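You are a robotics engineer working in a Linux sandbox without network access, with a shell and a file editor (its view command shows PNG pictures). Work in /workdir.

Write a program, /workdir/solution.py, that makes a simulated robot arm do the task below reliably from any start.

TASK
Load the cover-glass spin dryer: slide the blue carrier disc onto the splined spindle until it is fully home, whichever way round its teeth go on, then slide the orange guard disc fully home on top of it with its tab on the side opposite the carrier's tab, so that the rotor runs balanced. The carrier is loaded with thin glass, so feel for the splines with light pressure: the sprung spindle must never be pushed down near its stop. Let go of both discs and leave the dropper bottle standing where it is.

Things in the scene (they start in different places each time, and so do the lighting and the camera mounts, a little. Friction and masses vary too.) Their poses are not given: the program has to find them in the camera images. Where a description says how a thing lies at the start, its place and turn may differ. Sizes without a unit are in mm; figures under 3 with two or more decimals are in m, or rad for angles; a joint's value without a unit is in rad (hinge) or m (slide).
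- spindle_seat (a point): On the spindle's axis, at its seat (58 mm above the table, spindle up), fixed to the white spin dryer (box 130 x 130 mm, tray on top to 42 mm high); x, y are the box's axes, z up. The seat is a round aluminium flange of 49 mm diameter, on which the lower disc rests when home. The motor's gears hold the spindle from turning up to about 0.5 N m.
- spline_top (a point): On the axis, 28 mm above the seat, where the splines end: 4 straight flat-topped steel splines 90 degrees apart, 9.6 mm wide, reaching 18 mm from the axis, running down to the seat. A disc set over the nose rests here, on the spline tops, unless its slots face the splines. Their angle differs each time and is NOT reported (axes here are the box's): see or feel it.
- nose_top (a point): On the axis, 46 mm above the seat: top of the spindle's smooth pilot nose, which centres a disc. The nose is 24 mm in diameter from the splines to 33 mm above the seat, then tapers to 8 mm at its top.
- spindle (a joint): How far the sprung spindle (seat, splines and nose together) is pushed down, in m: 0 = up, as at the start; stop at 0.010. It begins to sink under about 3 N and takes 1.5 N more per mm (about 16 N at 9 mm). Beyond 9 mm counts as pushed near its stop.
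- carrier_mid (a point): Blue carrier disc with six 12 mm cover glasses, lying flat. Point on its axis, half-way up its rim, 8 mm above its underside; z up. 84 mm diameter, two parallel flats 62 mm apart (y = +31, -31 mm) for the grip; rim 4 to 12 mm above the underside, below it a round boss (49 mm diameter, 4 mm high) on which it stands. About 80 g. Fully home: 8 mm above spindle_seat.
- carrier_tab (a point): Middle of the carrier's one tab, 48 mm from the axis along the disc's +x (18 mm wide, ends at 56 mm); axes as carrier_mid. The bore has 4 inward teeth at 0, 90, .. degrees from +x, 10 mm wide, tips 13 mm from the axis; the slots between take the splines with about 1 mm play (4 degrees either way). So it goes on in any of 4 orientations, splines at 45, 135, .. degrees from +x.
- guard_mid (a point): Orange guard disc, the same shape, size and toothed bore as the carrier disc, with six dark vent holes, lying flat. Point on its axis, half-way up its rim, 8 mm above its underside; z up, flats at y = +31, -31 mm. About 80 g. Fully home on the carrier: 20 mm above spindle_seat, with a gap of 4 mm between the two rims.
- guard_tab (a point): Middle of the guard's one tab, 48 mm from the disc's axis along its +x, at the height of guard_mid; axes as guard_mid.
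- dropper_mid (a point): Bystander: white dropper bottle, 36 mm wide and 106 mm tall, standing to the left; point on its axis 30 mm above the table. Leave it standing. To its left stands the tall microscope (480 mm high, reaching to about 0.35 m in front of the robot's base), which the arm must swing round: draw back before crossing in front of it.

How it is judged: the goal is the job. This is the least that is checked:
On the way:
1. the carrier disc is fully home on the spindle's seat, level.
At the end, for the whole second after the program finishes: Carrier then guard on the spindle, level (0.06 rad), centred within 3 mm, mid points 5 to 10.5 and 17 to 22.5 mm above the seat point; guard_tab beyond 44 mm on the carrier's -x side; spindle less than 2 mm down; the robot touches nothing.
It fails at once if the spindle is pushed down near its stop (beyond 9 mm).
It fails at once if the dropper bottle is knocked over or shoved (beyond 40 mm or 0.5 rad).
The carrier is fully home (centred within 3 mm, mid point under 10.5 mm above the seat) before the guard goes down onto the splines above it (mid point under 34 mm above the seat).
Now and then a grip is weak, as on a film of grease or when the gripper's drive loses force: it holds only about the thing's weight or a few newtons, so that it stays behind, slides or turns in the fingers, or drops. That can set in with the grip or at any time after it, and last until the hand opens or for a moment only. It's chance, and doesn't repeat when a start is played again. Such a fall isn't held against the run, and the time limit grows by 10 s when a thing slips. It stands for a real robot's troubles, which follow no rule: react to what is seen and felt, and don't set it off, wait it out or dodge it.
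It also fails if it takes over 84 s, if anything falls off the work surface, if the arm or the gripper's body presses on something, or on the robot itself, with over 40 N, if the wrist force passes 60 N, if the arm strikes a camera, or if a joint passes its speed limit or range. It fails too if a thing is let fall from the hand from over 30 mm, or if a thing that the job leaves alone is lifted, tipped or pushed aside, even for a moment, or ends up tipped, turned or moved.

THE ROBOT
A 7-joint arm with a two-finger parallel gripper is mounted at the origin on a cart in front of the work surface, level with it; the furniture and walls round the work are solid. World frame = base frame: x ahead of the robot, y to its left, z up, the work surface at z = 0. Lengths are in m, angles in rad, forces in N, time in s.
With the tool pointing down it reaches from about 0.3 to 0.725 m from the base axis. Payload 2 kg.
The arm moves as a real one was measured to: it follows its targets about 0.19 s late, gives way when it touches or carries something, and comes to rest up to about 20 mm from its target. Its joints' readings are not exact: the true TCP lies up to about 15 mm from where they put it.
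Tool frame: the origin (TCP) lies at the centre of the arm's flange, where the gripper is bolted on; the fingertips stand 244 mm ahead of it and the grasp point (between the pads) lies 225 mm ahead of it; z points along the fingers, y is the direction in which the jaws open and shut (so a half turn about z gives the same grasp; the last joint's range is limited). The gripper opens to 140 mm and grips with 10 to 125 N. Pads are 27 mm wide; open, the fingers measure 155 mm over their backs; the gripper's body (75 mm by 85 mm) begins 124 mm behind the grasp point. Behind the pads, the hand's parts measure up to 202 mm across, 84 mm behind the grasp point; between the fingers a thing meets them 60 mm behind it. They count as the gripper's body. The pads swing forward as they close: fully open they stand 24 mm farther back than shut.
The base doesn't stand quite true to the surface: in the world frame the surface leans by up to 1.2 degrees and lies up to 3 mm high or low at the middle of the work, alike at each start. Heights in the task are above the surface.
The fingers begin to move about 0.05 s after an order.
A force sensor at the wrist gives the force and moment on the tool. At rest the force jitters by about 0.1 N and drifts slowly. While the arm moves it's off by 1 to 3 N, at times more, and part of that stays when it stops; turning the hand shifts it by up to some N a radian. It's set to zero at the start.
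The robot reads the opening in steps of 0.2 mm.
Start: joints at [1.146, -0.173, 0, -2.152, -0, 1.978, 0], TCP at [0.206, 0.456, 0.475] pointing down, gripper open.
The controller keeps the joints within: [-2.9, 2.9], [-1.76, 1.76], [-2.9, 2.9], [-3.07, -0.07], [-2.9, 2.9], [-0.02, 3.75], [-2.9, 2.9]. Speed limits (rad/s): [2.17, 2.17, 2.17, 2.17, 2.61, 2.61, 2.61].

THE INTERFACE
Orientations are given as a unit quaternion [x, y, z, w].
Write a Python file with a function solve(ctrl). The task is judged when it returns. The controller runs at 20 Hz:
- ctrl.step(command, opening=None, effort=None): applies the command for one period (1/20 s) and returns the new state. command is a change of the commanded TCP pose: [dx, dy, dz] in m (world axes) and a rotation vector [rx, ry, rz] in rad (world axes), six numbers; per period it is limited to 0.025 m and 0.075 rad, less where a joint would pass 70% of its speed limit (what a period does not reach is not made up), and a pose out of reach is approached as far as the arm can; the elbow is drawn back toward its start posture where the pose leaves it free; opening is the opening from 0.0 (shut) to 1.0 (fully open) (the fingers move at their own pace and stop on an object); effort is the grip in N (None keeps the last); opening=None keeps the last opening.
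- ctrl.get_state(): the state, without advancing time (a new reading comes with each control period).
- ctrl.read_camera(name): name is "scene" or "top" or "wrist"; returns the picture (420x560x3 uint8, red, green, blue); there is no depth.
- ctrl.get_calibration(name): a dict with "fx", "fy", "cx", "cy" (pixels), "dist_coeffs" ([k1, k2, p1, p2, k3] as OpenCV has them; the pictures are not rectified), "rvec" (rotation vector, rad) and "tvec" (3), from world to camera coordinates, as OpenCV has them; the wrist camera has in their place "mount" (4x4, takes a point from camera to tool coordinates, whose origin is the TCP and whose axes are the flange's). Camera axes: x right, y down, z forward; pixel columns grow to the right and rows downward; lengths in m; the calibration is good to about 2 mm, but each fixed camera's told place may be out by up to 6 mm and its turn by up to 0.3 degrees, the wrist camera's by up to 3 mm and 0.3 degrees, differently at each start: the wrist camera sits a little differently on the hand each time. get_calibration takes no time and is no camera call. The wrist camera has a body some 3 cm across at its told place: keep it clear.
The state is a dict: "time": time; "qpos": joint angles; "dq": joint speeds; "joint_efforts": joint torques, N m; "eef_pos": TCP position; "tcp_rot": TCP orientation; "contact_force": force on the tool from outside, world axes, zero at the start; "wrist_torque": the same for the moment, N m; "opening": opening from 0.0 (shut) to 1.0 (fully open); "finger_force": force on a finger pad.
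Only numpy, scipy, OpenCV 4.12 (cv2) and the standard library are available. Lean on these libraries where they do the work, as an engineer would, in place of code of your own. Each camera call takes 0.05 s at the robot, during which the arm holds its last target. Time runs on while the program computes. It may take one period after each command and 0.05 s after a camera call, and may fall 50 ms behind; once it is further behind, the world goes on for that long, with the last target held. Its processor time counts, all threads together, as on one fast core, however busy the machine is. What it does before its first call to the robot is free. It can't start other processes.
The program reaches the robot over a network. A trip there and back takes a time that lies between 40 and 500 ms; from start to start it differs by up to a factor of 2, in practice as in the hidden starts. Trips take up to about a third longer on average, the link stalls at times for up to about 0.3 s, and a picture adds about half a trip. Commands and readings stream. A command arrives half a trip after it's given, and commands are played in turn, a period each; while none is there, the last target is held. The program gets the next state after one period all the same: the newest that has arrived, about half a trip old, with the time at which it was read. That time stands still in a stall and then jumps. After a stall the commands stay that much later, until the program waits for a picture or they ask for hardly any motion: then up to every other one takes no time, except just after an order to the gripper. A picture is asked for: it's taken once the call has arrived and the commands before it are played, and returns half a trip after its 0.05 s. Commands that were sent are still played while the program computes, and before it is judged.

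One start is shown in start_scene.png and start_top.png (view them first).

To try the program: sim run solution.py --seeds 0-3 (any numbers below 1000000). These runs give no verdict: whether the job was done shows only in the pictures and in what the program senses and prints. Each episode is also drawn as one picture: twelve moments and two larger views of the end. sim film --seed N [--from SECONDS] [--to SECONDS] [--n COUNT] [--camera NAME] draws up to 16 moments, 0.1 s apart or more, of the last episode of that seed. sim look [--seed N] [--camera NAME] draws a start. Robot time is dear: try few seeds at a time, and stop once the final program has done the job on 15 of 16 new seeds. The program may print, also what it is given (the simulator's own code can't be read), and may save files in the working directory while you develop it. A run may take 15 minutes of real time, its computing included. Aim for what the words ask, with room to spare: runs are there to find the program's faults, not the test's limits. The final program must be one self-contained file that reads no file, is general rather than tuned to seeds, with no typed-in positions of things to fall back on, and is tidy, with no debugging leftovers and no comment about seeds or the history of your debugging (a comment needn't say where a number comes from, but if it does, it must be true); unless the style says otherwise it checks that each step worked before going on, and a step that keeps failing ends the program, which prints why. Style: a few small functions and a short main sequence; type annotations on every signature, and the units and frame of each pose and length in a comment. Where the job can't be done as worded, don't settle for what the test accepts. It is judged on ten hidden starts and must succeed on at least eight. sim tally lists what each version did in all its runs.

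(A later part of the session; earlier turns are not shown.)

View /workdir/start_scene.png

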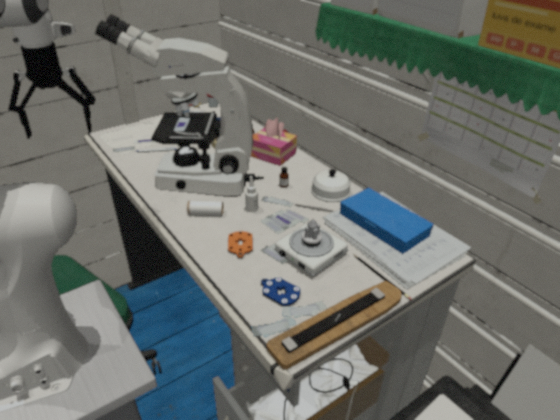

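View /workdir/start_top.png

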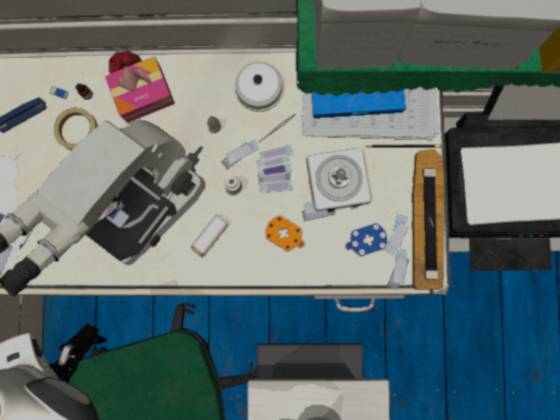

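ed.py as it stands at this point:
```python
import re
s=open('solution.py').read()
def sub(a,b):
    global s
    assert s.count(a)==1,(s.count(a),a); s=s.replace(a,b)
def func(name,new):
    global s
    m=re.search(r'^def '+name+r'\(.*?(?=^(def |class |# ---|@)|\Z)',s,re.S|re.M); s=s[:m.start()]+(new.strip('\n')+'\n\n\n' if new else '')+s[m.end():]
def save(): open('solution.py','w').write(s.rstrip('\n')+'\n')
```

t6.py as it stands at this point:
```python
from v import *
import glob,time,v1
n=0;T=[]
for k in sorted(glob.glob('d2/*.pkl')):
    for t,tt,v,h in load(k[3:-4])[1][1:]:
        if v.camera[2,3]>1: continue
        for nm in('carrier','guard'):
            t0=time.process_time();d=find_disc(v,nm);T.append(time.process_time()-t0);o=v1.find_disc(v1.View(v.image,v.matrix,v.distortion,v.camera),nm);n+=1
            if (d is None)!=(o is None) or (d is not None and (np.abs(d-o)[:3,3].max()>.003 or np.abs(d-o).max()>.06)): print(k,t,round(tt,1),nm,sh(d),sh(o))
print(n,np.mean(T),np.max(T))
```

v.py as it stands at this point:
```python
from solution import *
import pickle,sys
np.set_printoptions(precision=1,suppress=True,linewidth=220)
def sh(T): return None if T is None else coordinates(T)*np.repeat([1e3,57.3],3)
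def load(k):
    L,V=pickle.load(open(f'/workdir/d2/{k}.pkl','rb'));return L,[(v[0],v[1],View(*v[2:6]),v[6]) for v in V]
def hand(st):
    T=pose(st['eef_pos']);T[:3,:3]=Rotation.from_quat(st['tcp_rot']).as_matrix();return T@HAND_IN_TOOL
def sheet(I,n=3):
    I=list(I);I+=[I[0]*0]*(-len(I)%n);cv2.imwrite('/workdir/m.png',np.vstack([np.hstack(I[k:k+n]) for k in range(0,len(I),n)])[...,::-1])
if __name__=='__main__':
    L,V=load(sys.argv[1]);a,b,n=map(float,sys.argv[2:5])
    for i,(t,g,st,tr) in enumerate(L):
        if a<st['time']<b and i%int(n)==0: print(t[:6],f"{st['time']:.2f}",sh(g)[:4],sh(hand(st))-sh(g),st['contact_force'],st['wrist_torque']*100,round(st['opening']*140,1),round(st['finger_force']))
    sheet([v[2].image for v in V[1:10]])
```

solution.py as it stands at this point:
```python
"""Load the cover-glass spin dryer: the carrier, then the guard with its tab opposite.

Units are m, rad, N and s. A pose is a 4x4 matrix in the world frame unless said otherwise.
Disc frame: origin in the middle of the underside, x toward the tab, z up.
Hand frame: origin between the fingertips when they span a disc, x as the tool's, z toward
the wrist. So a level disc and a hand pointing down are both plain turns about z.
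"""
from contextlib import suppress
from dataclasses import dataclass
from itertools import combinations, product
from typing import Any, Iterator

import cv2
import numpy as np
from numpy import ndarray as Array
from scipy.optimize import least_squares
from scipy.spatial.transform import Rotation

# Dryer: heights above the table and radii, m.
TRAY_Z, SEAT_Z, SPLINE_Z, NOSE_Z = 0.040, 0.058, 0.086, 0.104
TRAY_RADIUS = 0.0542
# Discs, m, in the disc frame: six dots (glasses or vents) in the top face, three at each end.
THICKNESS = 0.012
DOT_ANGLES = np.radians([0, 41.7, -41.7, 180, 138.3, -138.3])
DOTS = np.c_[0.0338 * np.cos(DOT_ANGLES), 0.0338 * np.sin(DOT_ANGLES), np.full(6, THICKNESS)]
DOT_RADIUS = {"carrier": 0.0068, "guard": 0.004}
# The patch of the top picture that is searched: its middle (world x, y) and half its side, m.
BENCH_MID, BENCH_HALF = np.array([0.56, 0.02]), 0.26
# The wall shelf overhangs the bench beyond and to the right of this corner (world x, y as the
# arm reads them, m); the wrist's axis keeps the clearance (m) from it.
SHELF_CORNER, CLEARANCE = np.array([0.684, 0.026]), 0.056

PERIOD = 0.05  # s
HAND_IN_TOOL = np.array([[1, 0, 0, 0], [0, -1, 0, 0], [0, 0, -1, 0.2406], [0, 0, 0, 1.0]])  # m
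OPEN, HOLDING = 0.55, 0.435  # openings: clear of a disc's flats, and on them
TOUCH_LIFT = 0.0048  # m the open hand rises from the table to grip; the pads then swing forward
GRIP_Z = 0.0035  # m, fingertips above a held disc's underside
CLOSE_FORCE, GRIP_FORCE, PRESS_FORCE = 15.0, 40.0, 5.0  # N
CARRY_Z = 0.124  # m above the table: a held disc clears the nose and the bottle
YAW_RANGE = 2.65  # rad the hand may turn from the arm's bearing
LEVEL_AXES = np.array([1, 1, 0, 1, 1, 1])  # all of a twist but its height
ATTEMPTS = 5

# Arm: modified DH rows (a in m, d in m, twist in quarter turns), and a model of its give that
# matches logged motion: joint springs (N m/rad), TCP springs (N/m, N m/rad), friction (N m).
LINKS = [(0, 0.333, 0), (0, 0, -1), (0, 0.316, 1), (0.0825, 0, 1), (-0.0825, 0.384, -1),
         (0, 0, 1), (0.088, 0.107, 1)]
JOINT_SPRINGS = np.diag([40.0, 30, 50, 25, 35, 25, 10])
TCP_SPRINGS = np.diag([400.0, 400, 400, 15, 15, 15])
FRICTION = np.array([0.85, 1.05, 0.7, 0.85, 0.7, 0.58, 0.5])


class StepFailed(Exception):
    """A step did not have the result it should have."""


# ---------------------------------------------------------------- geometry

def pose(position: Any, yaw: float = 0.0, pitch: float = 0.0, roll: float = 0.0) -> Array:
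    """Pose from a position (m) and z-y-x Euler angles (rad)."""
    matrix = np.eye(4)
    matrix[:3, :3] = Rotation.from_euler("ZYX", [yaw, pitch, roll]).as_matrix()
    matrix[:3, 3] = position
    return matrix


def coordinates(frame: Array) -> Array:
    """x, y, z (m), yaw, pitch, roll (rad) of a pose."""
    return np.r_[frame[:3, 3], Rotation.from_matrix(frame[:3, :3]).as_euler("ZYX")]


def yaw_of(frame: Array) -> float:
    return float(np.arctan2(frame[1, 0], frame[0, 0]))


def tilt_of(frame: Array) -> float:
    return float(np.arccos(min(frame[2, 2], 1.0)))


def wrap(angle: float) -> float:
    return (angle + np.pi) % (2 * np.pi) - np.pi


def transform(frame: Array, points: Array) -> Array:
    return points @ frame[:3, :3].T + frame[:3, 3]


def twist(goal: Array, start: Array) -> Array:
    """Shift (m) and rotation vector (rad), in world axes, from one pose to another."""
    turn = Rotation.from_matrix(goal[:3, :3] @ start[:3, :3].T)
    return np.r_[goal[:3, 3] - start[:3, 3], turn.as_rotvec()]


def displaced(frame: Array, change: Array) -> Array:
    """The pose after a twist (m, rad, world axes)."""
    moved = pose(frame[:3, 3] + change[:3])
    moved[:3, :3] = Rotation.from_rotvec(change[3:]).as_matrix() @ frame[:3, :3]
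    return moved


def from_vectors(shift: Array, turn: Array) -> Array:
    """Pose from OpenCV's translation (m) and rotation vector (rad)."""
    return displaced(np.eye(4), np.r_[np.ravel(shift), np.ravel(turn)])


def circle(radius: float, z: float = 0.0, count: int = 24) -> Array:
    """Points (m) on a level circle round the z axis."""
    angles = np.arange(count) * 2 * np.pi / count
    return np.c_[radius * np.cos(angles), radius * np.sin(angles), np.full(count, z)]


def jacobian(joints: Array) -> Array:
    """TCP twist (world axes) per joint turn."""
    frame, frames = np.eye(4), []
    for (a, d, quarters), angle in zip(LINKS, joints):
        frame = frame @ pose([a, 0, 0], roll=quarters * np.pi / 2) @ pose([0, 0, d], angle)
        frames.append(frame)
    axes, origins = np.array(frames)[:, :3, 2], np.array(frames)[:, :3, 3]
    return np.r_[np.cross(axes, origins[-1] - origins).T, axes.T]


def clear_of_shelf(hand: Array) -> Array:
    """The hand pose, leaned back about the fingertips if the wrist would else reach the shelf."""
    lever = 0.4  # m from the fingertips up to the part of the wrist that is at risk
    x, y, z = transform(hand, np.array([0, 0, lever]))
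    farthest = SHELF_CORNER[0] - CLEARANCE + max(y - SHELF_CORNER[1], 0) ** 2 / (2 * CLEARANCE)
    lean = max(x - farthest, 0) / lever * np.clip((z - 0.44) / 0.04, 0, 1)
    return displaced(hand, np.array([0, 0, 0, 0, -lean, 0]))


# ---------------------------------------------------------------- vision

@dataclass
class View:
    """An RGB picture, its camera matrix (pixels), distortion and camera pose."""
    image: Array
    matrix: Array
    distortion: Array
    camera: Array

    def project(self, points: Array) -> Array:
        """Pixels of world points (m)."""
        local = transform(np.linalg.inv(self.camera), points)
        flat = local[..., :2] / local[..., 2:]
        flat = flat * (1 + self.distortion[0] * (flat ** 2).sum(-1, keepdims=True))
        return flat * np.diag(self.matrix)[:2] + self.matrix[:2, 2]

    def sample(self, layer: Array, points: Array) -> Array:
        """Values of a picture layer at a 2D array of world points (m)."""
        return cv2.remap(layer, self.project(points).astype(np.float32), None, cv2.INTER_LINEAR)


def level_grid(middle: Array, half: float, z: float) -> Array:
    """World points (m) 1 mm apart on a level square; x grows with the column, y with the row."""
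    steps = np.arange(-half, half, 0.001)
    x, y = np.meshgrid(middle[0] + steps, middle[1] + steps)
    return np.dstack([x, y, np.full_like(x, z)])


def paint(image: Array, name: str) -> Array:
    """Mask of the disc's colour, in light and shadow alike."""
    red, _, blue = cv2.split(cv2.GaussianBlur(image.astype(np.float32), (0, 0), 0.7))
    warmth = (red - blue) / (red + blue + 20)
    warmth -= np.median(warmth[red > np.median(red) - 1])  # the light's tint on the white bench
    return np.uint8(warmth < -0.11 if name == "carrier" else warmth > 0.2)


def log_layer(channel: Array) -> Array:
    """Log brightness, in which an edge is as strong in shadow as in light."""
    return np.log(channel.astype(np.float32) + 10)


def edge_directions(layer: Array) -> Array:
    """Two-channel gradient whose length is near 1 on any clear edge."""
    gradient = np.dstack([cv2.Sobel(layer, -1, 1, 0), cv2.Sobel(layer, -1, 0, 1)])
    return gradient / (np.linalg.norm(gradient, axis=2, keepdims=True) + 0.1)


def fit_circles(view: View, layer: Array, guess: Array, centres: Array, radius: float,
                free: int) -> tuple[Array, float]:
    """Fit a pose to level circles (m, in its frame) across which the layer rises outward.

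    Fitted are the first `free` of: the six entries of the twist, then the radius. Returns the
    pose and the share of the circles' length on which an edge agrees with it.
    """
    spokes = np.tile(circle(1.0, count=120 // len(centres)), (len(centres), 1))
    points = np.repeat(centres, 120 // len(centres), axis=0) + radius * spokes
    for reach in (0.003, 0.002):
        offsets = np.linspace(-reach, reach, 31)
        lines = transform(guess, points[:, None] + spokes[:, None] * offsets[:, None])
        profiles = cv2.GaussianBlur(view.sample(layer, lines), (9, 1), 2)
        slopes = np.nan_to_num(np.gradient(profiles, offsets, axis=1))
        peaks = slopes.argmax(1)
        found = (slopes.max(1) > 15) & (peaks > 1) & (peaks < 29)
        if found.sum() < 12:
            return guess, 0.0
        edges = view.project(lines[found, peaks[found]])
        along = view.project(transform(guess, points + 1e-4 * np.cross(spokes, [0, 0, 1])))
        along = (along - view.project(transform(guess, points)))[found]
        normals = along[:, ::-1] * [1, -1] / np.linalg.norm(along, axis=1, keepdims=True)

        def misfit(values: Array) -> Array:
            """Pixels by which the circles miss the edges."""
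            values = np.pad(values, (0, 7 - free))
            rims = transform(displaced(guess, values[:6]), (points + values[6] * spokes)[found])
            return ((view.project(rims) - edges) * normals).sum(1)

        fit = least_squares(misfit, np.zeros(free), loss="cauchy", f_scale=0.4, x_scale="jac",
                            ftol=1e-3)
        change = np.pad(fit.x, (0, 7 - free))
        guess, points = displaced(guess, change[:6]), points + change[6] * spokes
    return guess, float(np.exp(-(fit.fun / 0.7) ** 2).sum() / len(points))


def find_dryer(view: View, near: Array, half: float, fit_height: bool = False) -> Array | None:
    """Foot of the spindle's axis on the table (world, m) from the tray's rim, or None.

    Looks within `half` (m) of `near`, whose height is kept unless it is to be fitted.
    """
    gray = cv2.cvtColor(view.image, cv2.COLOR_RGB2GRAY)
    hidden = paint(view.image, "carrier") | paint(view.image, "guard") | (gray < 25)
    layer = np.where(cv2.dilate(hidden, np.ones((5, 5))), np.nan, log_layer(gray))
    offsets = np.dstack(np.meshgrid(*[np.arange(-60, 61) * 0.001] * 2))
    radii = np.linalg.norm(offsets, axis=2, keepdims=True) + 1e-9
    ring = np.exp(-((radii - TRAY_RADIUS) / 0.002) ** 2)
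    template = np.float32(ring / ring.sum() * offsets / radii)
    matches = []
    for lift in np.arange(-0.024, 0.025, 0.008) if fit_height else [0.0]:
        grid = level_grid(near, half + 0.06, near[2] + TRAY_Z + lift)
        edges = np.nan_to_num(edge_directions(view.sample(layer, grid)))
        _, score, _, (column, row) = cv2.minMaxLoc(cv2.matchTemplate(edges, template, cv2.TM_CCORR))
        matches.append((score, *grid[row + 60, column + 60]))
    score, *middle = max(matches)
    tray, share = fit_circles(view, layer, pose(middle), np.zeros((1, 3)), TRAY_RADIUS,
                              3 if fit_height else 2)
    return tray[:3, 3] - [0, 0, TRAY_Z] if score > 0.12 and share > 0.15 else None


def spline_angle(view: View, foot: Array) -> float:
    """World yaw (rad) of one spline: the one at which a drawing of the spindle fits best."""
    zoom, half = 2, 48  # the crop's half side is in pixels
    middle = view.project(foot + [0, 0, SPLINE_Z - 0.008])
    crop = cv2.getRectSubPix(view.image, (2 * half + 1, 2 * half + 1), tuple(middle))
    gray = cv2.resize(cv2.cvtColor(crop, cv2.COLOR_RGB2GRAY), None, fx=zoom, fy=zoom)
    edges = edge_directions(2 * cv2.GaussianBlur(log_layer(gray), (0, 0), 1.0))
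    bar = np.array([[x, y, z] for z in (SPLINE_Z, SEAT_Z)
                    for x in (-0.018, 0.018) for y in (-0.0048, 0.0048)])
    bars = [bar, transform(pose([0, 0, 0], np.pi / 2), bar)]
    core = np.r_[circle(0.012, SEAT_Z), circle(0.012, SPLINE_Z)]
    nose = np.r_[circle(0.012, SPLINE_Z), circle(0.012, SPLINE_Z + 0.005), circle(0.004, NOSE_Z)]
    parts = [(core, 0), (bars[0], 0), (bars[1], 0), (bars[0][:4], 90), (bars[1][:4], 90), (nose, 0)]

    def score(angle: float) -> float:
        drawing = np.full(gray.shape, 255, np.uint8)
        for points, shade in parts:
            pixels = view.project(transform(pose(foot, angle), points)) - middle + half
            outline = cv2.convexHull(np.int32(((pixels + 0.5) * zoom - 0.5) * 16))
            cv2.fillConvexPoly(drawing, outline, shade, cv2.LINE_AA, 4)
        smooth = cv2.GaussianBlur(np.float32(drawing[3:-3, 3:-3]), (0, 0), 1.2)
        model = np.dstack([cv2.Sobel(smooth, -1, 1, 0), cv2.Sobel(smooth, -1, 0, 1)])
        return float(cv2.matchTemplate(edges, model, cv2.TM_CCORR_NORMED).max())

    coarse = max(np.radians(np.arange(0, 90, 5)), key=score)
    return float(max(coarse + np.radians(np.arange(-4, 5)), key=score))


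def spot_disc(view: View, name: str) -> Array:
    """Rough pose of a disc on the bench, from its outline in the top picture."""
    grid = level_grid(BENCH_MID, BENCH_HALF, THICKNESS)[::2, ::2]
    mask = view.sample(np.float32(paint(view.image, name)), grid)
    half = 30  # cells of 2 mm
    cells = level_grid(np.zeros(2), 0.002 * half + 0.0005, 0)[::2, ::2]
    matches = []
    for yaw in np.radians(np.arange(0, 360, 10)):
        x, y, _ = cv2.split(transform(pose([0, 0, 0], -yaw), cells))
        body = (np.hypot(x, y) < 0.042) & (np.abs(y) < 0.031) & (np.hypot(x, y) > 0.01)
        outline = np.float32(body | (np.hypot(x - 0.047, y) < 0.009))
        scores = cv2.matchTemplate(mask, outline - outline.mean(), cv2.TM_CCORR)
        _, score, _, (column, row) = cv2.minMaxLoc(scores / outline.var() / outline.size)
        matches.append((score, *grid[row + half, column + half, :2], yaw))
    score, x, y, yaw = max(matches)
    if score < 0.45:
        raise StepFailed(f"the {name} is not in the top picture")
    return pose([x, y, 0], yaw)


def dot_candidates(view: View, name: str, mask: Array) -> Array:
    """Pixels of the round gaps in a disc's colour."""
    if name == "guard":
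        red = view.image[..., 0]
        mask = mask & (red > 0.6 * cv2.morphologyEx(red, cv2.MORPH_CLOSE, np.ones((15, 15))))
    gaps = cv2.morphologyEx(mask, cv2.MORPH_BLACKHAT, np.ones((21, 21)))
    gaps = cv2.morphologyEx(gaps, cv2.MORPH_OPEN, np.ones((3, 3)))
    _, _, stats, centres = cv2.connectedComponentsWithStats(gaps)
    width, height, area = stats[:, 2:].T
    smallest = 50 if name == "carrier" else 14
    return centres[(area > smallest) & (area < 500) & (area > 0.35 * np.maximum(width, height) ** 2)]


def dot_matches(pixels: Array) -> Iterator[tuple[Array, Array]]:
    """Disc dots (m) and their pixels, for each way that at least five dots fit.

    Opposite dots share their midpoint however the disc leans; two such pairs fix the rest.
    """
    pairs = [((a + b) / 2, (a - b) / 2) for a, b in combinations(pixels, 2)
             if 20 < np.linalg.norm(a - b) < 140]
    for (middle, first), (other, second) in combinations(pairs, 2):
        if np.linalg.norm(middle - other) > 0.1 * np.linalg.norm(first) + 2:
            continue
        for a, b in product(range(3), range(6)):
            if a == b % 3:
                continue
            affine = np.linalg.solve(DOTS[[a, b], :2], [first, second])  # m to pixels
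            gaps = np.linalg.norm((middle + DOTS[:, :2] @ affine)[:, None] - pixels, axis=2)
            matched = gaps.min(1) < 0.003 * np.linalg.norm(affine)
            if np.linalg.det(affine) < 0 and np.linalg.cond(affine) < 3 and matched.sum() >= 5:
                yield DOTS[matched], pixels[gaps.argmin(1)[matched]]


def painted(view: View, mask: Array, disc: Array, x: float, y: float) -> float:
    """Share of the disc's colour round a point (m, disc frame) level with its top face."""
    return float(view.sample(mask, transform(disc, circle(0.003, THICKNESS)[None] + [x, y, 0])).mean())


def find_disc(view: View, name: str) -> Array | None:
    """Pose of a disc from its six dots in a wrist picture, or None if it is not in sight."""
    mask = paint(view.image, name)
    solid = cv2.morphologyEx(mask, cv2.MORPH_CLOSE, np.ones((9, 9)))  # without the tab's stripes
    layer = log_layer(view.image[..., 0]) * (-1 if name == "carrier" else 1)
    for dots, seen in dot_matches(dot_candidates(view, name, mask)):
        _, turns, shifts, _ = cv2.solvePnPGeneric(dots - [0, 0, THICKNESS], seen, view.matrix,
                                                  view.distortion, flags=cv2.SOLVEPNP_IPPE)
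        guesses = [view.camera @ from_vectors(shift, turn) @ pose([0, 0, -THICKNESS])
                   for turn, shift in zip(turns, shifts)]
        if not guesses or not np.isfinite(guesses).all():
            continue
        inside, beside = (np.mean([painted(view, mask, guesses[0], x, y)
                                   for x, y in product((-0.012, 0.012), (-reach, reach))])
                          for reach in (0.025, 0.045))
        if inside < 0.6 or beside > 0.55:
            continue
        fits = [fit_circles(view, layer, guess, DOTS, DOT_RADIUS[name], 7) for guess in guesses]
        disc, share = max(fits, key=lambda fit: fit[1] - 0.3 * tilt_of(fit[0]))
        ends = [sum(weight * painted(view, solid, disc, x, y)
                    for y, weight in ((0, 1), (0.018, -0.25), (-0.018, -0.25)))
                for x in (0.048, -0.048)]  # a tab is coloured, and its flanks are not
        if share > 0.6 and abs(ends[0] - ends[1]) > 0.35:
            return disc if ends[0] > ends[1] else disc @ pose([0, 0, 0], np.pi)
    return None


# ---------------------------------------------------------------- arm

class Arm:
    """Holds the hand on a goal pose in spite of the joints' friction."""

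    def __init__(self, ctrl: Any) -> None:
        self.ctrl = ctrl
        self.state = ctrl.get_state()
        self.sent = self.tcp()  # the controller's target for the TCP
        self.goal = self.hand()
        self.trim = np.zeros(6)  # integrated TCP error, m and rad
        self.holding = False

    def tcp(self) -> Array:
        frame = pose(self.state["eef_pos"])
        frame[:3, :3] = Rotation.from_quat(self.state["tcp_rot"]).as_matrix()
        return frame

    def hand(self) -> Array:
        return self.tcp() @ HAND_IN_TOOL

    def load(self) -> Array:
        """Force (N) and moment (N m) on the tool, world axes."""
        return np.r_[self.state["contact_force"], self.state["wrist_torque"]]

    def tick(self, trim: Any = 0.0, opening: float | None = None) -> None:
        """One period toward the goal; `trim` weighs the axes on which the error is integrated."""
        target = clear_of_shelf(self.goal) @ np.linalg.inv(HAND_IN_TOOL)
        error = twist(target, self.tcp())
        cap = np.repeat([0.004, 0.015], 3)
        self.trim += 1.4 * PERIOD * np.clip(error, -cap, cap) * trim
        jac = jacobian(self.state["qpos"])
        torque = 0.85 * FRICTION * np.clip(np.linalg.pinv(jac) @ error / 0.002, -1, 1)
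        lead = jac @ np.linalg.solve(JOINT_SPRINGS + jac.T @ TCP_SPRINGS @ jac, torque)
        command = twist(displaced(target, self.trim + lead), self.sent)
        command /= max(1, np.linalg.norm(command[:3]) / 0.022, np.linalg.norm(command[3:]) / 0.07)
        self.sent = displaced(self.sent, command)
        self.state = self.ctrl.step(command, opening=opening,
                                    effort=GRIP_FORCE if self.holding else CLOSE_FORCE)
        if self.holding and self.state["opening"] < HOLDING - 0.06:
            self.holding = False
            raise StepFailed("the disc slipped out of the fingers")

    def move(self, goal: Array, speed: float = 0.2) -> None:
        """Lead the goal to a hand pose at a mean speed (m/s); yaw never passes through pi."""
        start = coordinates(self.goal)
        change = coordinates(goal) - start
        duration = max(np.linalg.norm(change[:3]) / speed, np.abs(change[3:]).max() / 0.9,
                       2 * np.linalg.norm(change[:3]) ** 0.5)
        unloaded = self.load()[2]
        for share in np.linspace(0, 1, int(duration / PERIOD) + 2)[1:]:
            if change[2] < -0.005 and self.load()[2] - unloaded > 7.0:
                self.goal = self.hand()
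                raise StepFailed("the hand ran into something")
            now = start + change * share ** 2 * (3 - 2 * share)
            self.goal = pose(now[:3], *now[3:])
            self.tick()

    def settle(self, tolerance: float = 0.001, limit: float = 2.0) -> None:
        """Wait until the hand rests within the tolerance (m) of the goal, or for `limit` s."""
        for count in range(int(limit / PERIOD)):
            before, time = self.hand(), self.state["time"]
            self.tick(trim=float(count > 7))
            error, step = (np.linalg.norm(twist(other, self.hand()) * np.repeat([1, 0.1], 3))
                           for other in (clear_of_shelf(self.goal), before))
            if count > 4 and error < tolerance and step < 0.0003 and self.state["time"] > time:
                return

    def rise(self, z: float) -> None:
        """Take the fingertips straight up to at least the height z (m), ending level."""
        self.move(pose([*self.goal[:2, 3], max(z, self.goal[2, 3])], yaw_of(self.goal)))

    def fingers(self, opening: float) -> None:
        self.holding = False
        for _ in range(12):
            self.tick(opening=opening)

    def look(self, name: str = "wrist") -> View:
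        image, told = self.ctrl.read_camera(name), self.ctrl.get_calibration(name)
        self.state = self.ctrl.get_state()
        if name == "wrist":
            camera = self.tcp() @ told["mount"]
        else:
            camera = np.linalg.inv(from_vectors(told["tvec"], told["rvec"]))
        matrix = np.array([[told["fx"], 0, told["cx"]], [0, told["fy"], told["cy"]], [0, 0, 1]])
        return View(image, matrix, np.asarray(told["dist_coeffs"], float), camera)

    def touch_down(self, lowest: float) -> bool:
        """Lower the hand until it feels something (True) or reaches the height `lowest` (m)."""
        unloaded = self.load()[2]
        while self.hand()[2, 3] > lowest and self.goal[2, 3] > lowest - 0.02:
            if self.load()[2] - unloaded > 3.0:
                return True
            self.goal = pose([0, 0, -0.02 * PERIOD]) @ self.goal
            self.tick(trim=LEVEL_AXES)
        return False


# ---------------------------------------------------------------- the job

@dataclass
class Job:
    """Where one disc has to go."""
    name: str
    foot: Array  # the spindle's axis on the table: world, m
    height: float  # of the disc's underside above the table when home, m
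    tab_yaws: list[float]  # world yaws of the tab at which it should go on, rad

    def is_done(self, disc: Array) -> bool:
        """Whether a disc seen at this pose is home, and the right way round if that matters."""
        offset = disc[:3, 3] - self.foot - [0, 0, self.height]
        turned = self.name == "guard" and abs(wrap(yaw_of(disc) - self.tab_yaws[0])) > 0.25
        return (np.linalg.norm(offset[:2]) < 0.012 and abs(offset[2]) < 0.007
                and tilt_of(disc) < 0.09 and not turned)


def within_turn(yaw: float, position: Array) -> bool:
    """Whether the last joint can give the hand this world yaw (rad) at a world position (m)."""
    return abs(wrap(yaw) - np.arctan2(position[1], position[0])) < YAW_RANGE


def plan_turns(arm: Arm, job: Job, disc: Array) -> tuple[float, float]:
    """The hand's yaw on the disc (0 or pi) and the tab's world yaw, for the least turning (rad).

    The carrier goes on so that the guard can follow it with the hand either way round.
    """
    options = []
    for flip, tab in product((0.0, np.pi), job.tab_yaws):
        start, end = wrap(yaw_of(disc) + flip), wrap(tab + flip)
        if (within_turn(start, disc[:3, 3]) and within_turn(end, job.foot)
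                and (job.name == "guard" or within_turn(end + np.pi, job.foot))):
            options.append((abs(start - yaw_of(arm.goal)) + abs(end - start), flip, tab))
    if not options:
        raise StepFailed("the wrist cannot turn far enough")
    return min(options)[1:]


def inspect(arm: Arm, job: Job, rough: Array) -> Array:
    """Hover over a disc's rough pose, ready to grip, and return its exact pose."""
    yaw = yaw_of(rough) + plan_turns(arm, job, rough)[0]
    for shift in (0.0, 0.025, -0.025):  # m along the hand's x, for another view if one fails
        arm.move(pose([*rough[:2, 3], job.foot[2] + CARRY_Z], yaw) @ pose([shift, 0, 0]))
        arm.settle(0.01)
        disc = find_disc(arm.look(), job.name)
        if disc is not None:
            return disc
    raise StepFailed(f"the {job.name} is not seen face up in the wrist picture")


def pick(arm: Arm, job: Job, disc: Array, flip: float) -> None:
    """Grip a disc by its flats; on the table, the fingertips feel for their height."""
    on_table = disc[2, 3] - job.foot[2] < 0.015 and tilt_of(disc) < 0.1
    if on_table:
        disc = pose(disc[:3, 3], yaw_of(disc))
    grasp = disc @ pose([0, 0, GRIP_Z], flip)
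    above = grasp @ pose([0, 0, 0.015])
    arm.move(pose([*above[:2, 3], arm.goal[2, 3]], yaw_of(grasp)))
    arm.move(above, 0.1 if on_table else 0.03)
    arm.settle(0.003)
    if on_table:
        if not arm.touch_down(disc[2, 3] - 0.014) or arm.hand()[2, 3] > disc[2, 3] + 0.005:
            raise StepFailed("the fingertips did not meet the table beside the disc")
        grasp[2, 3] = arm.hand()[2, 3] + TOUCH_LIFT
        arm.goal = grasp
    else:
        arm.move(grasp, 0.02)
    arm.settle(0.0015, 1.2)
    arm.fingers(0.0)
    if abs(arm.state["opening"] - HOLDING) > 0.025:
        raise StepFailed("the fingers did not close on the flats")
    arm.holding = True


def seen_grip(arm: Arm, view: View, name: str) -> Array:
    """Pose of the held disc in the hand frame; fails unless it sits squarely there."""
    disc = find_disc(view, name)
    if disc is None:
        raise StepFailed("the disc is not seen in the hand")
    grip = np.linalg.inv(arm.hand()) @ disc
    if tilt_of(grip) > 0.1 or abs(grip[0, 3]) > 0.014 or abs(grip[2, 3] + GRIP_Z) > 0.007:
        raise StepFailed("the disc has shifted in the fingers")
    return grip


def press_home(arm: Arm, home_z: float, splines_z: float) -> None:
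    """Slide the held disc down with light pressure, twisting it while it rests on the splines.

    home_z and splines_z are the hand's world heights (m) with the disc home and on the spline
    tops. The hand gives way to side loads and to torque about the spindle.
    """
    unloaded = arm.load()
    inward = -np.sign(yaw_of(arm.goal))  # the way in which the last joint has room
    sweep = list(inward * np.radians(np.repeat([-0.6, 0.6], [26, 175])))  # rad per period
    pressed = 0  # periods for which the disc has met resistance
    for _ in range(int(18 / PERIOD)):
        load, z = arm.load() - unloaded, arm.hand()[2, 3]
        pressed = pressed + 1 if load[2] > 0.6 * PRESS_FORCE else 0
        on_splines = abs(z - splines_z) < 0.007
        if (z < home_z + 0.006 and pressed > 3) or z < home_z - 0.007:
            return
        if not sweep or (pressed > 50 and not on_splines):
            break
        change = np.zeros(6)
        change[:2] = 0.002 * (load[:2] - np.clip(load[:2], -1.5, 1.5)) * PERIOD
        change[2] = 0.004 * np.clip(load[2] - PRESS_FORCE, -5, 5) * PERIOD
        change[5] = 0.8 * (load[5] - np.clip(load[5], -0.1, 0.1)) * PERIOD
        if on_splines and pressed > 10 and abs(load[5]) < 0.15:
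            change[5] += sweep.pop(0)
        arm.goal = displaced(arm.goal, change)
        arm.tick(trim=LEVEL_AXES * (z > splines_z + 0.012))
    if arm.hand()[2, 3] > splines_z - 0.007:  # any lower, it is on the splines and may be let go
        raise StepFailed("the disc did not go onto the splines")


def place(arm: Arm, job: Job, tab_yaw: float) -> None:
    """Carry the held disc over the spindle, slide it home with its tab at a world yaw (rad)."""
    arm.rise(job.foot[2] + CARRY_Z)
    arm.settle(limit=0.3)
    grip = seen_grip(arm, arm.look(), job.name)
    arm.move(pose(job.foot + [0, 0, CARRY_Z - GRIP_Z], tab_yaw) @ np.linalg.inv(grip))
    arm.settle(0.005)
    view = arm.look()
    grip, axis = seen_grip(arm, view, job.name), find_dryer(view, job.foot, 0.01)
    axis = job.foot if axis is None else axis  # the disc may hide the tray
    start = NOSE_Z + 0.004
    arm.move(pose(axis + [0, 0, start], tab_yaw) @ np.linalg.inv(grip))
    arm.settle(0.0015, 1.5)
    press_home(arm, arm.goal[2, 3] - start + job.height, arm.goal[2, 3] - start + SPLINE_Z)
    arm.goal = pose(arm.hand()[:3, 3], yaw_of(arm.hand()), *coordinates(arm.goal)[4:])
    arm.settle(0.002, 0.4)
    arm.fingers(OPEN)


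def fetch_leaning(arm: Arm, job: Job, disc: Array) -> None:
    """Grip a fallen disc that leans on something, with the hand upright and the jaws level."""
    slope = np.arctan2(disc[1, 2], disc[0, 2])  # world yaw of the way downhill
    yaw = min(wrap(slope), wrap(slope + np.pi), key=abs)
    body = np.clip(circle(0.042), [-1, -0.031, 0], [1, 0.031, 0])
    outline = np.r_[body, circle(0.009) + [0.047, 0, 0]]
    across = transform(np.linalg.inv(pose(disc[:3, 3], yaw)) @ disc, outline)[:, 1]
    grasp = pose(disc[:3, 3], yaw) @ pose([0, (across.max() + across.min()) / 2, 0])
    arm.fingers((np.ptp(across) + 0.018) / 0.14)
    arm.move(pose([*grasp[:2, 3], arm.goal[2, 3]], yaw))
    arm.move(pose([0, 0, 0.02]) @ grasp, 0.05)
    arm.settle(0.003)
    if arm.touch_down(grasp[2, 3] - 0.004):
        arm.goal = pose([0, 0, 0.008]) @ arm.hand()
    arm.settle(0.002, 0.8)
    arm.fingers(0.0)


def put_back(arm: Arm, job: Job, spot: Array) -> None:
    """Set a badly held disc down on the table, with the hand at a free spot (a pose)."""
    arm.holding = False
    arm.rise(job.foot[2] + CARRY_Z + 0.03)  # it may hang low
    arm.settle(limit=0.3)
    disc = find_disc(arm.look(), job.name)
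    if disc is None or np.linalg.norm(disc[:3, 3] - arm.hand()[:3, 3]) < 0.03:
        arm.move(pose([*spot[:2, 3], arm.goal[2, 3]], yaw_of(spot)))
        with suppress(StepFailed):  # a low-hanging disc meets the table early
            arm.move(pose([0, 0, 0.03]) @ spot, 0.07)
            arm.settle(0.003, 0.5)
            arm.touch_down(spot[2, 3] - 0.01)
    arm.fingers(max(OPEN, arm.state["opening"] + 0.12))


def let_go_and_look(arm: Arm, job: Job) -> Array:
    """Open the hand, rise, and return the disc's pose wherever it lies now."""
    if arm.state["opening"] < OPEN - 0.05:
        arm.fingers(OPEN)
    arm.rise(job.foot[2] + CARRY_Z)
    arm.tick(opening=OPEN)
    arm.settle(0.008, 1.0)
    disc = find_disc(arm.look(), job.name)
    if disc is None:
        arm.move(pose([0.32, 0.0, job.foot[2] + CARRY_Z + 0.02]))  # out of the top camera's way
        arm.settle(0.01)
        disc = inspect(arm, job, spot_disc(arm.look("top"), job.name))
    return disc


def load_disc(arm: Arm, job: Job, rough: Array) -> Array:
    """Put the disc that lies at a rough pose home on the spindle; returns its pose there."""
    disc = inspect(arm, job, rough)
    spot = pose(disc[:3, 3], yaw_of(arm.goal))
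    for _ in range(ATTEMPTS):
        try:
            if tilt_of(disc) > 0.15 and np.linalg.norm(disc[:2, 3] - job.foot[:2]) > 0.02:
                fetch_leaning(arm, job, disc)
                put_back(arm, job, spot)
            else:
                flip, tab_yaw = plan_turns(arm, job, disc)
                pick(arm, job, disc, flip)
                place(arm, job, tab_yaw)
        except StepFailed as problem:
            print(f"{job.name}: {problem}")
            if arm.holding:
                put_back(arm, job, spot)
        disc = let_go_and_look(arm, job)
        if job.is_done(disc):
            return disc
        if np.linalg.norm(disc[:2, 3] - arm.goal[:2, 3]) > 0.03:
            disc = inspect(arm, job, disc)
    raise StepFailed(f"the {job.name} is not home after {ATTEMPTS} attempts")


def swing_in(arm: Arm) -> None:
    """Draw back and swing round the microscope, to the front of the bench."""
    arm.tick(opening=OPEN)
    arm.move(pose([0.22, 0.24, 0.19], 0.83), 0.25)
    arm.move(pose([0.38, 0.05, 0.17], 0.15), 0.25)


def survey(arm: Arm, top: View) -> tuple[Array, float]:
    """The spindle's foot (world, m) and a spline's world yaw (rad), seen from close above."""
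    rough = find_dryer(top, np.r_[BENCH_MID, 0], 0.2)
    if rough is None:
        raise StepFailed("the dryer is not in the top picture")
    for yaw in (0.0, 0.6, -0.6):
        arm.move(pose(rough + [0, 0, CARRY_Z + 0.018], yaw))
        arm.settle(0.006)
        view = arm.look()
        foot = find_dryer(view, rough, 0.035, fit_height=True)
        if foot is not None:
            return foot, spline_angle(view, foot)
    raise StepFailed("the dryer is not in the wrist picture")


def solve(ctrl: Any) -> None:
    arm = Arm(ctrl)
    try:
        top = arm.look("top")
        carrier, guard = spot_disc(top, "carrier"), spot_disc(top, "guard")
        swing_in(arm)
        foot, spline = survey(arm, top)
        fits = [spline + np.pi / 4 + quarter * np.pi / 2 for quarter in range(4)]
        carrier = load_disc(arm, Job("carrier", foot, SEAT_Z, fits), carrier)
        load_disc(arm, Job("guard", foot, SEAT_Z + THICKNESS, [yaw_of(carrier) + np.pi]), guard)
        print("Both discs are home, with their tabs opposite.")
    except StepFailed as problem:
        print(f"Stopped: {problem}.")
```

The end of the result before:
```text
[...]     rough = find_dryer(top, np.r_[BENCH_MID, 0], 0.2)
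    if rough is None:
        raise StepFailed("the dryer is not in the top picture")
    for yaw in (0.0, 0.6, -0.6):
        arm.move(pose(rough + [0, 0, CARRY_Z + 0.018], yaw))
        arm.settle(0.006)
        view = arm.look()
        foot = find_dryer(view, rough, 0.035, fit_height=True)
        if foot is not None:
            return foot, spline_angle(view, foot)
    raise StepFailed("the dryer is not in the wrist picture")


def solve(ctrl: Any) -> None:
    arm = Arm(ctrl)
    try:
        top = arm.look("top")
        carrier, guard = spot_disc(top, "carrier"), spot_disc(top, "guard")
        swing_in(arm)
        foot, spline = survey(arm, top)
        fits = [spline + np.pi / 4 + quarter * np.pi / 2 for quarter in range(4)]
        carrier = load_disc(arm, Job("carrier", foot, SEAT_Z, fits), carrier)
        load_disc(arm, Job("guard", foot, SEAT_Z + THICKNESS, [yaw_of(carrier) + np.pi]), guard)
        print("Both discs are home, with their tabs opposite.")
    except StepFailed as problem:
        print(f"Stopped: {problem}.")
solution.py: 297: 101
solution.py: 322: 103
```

```bash
cd /workdir; cat > e9.py <<'E'
from ed import *
sub('''    return centres[(area > smallest) & (area < 500) & (area > 0.35 * np.maximum(width, height) ** 2)]''','''    compact = area > 0.35 * np.maximum(width, height) ** 2
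    return centres[compact & (area > smallest) & (area < 500)]''')
sub('''else 14
''','''else 14  # pixels
''')
sub('''    return float(view.sample(mask, transform(disc, circle(0.003, THICKNESS)[None] + [x, y, 0])).mean())''','''    patch = circle(0.003, THICKNESS)[None] + [x, y, 0]
    return float(view.sample(mask, transform(disc, patch)).mean())''')
for a,d in [('def yaw_of(frame: Array) -> float:\n','Heading (rad) of a pose\'s x axis.'),('def tilt_of(frame: Array) -> float:\n','Angle (rad) between a pose\'s z axis and the vertical.'),('def wrap(angle: float) -> float:\n','The angle (rad) brought between -pi and pi.'),('def transform(frame: Array, points: Array) -> Array:\n','Points (m) given in a frame, in that frame\'s parent.')]: sub(a,a+f'    """{d}"""\n')
for a,d in [('    def tcp(self) -> Array:\n','Pose of the TCP as last read.'),('    def hand(self) -> Array:\n','Pose of the hand as last read.'),('    def fingers(self, opening: float) -> None:\n','Move the fingers gently to an opening (0 shut, 1 fully open) and wait for them.'),('    def look(self, name: str = "wrist") -> View:\n','Take a picture, with the camera\'s pose at that moment.')]: sub(a,a+f'        """{d}"""\n')
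sub('''    """Carry the held disc over the spindle, slide it home with its tab at a world yaw (rad)."""''','''    """Take the held disc to the spindle and slide it home, its tab at a world yaw (rad)."""''')
sub("    start = NOSE_Z + 0.004\n","    start = NOSE_Z + 0.004  # m, the disc's underside above the table as the descent begins\n")
sub('''round the microscope, to the front of the bench."""''','''round the microscope, through two hand poses (m, rad)."""''')
sub('def solve(ctrl: Any) -> None:\n','def solve(ctrl: Any) -> None:\n    """Find everything, load the carrier, then load the guard the other way round."""\n')
save()
E
python3 e9.py; awk 'length>100' solution.py; python3 t6.py | tail -1; sim run solution.py --seeds 1000-1004
```

```text
238 0.028734134109243747 0.10466159000000008
seed 1000: ran (41.69 s, 0.5 s of it while the program computed)
  peaks (forces smoothed over 0.04 s; joint_speed as a share of its limit): {'wrist_N': 8.06, 'joint_speed': 0.44}
  printed:
    Both discs are home, with their tabs opposite.
seed 1001: ran (42.63 s, 0.45 s of it while the program computed)
  peaks (forces smoothed over 0.04 s; joint_speed as a share of its limit): {'wrist_N': 6.21, 'joint_speed': 0.58}
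  printed:
    Both discs are home, with their tabs opposite.
seed 1002: ran (41.66 s, 0.38 s of it while the program computed)
  peaks (forces smoothed over 0.04 s; joint_speed as a share of its limit): {'wrist_N': 9.42, 'joint_speed': 0.61}
  printed:
    Both discs are home, with their tabs opposite.
seed 1003: ran (44.39 s, 0.41 s of it while the program computed)
  peaks (forces smoothed over 0.04 s; joint_speed as a share of its limit): {'wrist_N': 10.79, 'joint_speed': 0.48}
  printed:
    Both discs are home, with their tabs opposite.
seed 1004: ran (44.37 s, 0.38 s of it while the program computed)
  peaks (forces smoothed over 0.04 s; joint_speed as a share of its limit): {'wrist_N': 10.74, 'joint_speed': 0.61}
  printed:
    Both discs are home, with their tabs opposite.
seed 1000 drawn, picture: /workdir/pics/film_47_1000.png
seed 1001 drawn, picture: /workdir/pics/film_47_1001.png
seed 1002 drawn, picture: /workdir/pics/film_47_1002.png
seed 1003 drawn, picture: /workdir/pics/film_47_1003.png
seed 1004 drawn, picture: /workdir/pics/film_47_1004.png
5 run
```

```bash
cd /workdir; sim run solution.py --seeds 1005-1010 | grep -v printed
```

```text
seed 1005: ran (41.4 s, 0.35 s of it while the program computed)
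  peaks (forces smoothed over 0.04 s; joint_speed as a share of its limit): {'wrist_N': 10.21, 'joint_speed': 0.45}
    Both discs are home, with their tabs opposite.
seed 1006: ran (48.8 s, 0.36 s of it while the program computed)
  peaks (forces smoothed over 0.04 s; joint_speed as a share of its limit): {'wrist_N': 8.71, 'joint_speed': 0.49}
    guard: the disc slipped out of the fingers
    Both discs are home, with their tabs opposite.
seed 1007: stopped at 84.00 s: out of time (84.0 s, 0.97 s of it while the program computed)
  peaks (forces smoothed over 0.04 s; joint_speed as a share of its limit): {'wrist_N': 11.39, 'joint_speed': 0.47}
    guard: the disc is not seen in the hand
    guard: the disc is not seen in the hand
    guard: the disc is not seen in the hand
    guard: the disc is not seen in the hand
seed 1008: ran (44.29 s, 0.31 s of it while the program computed)
  peaks (forces smoothed over 0.04 s; joint_speed as a share of its limit): {'wrist_N': 8.41, 'joint_speed': 0.57}
    Both discs are home, with their tabs opposite.
seed 1009: ran (42.83 s, 0.36 s of it while the program computed)
  peaks (forces smoothed over 0.04 s; joint_speed as a share of its limit): {'wrist_N': 9.93, 'joint_speed': 0.59}
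    Both discs are home, with their tabs opposite.
seed 1010: ran (38.32 s, 0.37 s of it while the program computed)
  peaks (forces smoothed over 0.04 s; joint_speed as a share of its limit): {'wrist_N': 8.48, 'joint_speed': 0.56}
    Both discs are home, with their tabs opposite.
seed 1005 drawn, picture: /workdir/pics/film_53_1005.png
seed 1006 drawn, picture: /workdir/pics/film_53_1006.png
seed 1007 drawn, picture: /workdir/pics/film_53_1007.png
seed 1008 drawn, picture: /workdir/pics/film_53_1008.png
seed 1009 drawn, picture: /workdir/pics/film_53_1009.png
seed 1010 drawn, picture: /workdir/pics/film_53_1010.png
6 run
```

```bash
cd /workdir; (cat solution.py; echo '
def put_back(*a): raise StepFailed("dev stop")'; cat wrap.py) > dev.py; sim run dev.py --seeds 1007 | tee o.txt; k=$(awk '/ id /{print $2}' o.txt); python3 - $k <<'E'
from v import *
import solution
V=load(sys.argv[1])[1];v=V[-1][2]
m=paint(v.image,'guard');px=dot_candidates(v,'guard',m);print(px)
f0=solution.fit_circles
def f(*a):
    r=f0(*a);print('   ',sh(a[2]),sh(r[0]),round(r[1],2));return r
solution.fit_circles=f
print(len(list(dot_matches(px))),find_disc(v,'guard'))
im=v.image.copy();im[m>0]=[0,255,0]
for p in px: cv2.circle(im,tuple(np.int32(p)),2,(255,0,0),-1)
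sheet([cv2.resize(i[100:340,180:420],None,fx=3,fy=3) for i in (v.image,im)],2)
E
```

View /workdir/m.png

```text
seed 1007: ran (35.32 s, 0.5 s of it while the program computed)
  peaks (forces smoothed over 0.04 s; joint_speed as a share of its limit): {'wrist_N': 10.49, 'joint_speed': 0.46}
  printed:
    id 863697
    2.2 find_dryer [617.3 126.9   0. ] 
    5.2 find_dryer [626.2 122.   11.4] 
    5.2 survey [626.2 122.   11.4] 39.0 
    5.2 plan_turns 180.0 84.0 
    7.9 inspect [450.6 -33.    3.8 115.9  -0.7  -1.2] 
    7.9 plan_turns 180.0 84.0 
    13.0 pick  [450.1 -34.   10.6 -64.2   0.1   0. ]
    14.3 seen_grip [  0.7  -1.3  -5.  179.8  -0.6  -0.7] 
    16.5 seen_grip [  0.6  -1.3  -4.7 179.9  -0.7  -1. ] 
    16.5 find_dryer [627.1 123.9  11.4] 
    21.4 press_home  dz 0.1 hand [628.  124.5  74.2 -96.   -0.8  -0.9] maxF 2.8 n 65
    24.1 let_go_and_look [627.3 123.8  69.1  83.9  -2.   -1.3] 
    24.1 plan_turns 180.0 263.9 
    27.3 inspect [ 476.8 -163.3    3.9  127.5   -0.5   -0.9] 
    27.3 plan_turns 180.0 263.9 
    32.5 pick  [ 477.2 -162.3   10.2  -52.4    0.1    0.1]
    guard: the disc is not seen in the hand
    Stopped: dev stop.
seed 1007 drawn, picture: /workdir/pics/film_54_1007.png
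1 run
[[302.  187.4]
 [265.4 199.9]
 [337.1 201.5]
 [155.4 214. ]
 [140.3 232.3]
 [243.7 243.1]
 [264.5 273.8]
 [332.5 275.2]
 [298.1 286.5]
 [317.6 301.3]
 [328.7 371.3]]
    [ 475.2 -159.4  135.1  126.6   -0.9   -1.1] [ 475.4 -159.5  134.9  126.6   -0.5   -1.4] 0.91
    [ 479.3 -163.   138.   122.5   39.1  -10.2] [ 475.4 -159.4  135.   126.6   -0.6   -1.3] 0.91
    [ 475.2 -159.4  135.1  126.6   -0.9   -1.1] [ 475.4 -159.5  134.9  126.6   -0.5   -1.4] 0.91
    [ 479.3 -163.   138.   122.5   39.1  -10.2] [ 475.4 -159.4  135.   126.6   -0.6   -1.3] 0.91
    [ 472.6 -157.3  142.6   85.3   -5.6    1.9] [ 475.2 -159.3  135.7   85.    -1.8   -0.6] 0.73
    [ 476.9 -161.5  148.8   75.    28.8  -35.3] [ 475.9 -161.5  148.1   73.3   28.7  -32.2] 0.4
    [ 475.2 -159.4  135.1  126.6   -0.9   -1.1] [ 475.4 -159.5  134.9  126.6   -0.5   -1.4] 0.91
    [ 479.3 -163.   138.   122.5   39.1  -10.2] [ 475.4 -159.4  135.   126.6   -0.6   -1.3] 0.91
4 None
```

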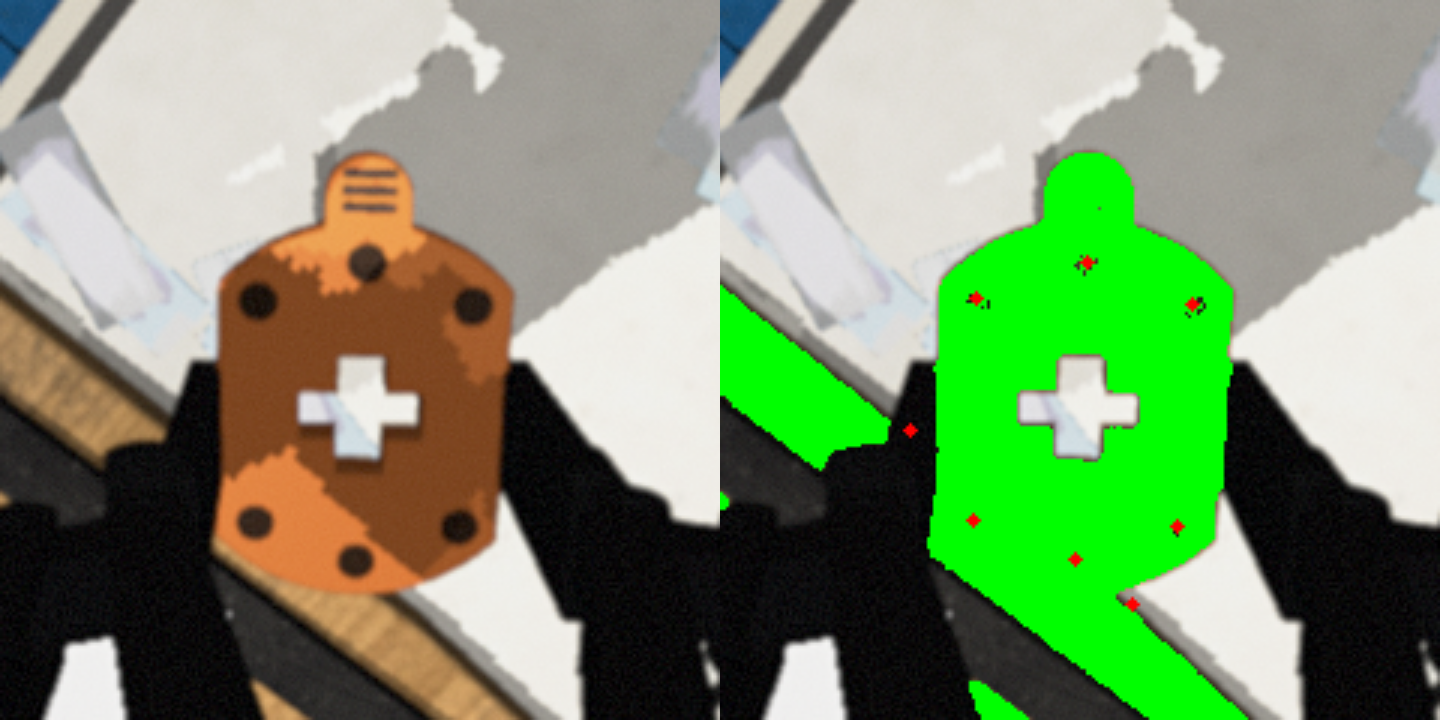

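```bash
cd /workdir; cp solution.py v2.py; cat > e10.py <<'E'
from ed import *
func('find_disc','''
def tab_evidence(view: View, mask: Array, disc: Array) -> float:
    """From 1 if the tab is plainly at the pose's +x end to -1 if it is plainly at the other."""
    solid = cv2.morphologyEx(mask, cv2.MORPH_CLOSE, np.ones((9, 9)))  # without the tab's stripes
    tab_and_flanks = ((0, 1), (0.018, -0.25), (-0.018, -0.25))  # y (m), weight
    return sum(end * weight * painted(view, solid, disc, end * 0.048, y)
               for end in (1, -1) for y, weight in tab_and_flanks)


def find_disc(view: View, name: str, tab_yaw: float | None = None) -> Array | None:
    """Pose of a disc from its six dots in a wrist picture, or None if it is not in sight.

    The dots leave a half turn open. The tab settles it, or its rough world yaw (rad) if known.
    """
    mask = paint(view.image, name)
    layer = log_layer(view.image[..., 0]) * (-1 if name == "carrier" else 1)
    fits = []
    for dots, seen in dot_matches(dot_candidates(view, name, mask)):
        _, turns, shifts, _ = cv2.solvePnPGeneric(dots - [0, 0, THICKNESS], seen, view.matrix,
                                                  view.distortion, flags=cv2.SOLVEPNP_IPPE)
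        for turn, shift in zip(turns, shifts):
            guess = view.camera @ from_vectors(shift, turn) @ pose([0, 0, -THICKNESS])
            inside, beside = (np.mean([painted(view, mask, guess, x, y)
                                       for x, y in product((-0.012, 0.012), (-reach, reach))])
                              for reach in (0.025, 0.045))
            if inside > 0.6 and beside < 0.6:
                fits.append(fit_circles(view, layer, guess, DOTS, DOT_RADIUS[name], 7))
    disc, share = max(fits, key=lambda fit: fit[1] - 0.3 * tilt_of(fit[0]), default=(None, 0))
    if share < 0.6:
        return None
    ahead = tab_evidence(view, mask, disc) if tab_yaw is None else np.cos(yaw_of(disc) - tab_yaw)
    if abs(ahead) < 0.35:
        return None
    return disc if ahead > 0 else disc @ pose([0, 0, 0], np.pi)
''')
func('dot_matches','''
def dot_matches(pixels: Array) -> list[tuple[Array, Array]]:
    """Disc dots (m) and their pixels, for each way that at least five dots fit.

    Opposite dots share their midpoint however the disc leans; two such pairs fix the rest.
    """
    pairs = [((a + b) / 2, (a - b) / 2) for a, b in combinations(pixels, 2)
             if 20 < np.linalg.norm(a - b) < 140]
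    matches = {}
    for (middle, first), (other, second) in combinations(pairs, 2):
        if np.linalg.norm(middle - other) > 0.1 * np.linalg.norm(first) + 2:
            continue
        for a, b in product(range(3), range(6)):
            if np.isclose(np.linalg.det(DOTS[[a, b], :2]), 0):  # the same pair twice
                continue
            affine = np.linalg.solve(DOTS[[a, b], :2], [first, second])  # m to pixels
            gaps = np.linalg.norm((middle + DOTS[:, :2] @ affine)[:, None] - pixels, axis=2)
            fitting = gaps.min(1) < 0.003 * np.linalg.norm(affine)
            if np.linalg.det(affine) < 0 and np.linalg.cond(affine) < 3 and fitting.sum() >= 5:
                nearest = gaps.argmin(1)[fitting]
                matches[frozenset(nearest)] = DOTS[fitting], pixels[nearest]
    return list(matches.values())
''')
sub('import Any, Iterator','import Any')
sub('''view: View, name: str) -> Array:
    """Pose of the held disc in the hand frame; fails unless it sits squarely there."""
    disc = find_disc(view, name)''','''view: View, name: str, flip: float) -> Array:
    """Pose in the hand frame of the disc gripped at a yaw (rad); fails unless it sits squarely."""
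    disc = find_disc(view, name, yaw_of(arm.hand()) + flip)''')
sub('def place(arm: Arm, job: Job, tab_yaw','def place(arm: Arm, job: Job, flip: float, tab_yaw')
sub('seen_grip(arm, arm.look(), job.name)','seen_grip(arm, arm.look(), job.name, flip)')
sub('seen_grip(arm, view, job.name)','seen_grip(arm, view, job.name, flip)')
sub('place(arm, job, tab_yaw)','place(arm, job, flip, tab_yaw)')
save()
E
python3 e10.py; awk 'length>100' solution.py; sed -i 's/v1/v2/g' t6.py; python3 t6.py; python3 - <<'E'
from v import *
V=load(863697)[1];print(sh(find_disc(V[-1][2],'guard',yaw_of(V[-1][3])+np.pi)))
print(np.linalg.det(DOTS[[[a,b] for a in range(3) for b in range(6)]][...,:2]).round(8)*1e4)
E
```

```text
d2/535476.pkl survey 5.6 carrier [518.1 -76.1   9.   65.9  -1.3  -1.2] None
252 0.038209033749999934 0.3107487289999993
[ 475.4 -159.4  135.   126.6   -0.6   -1.3]
[  0.    7.6  -7.6   0.    7.6  -7.6  -7.6   0.  -11.3   7.6  11.3   0.    7.6  11.3   0.   -7.6  -0.  -11.3]
```

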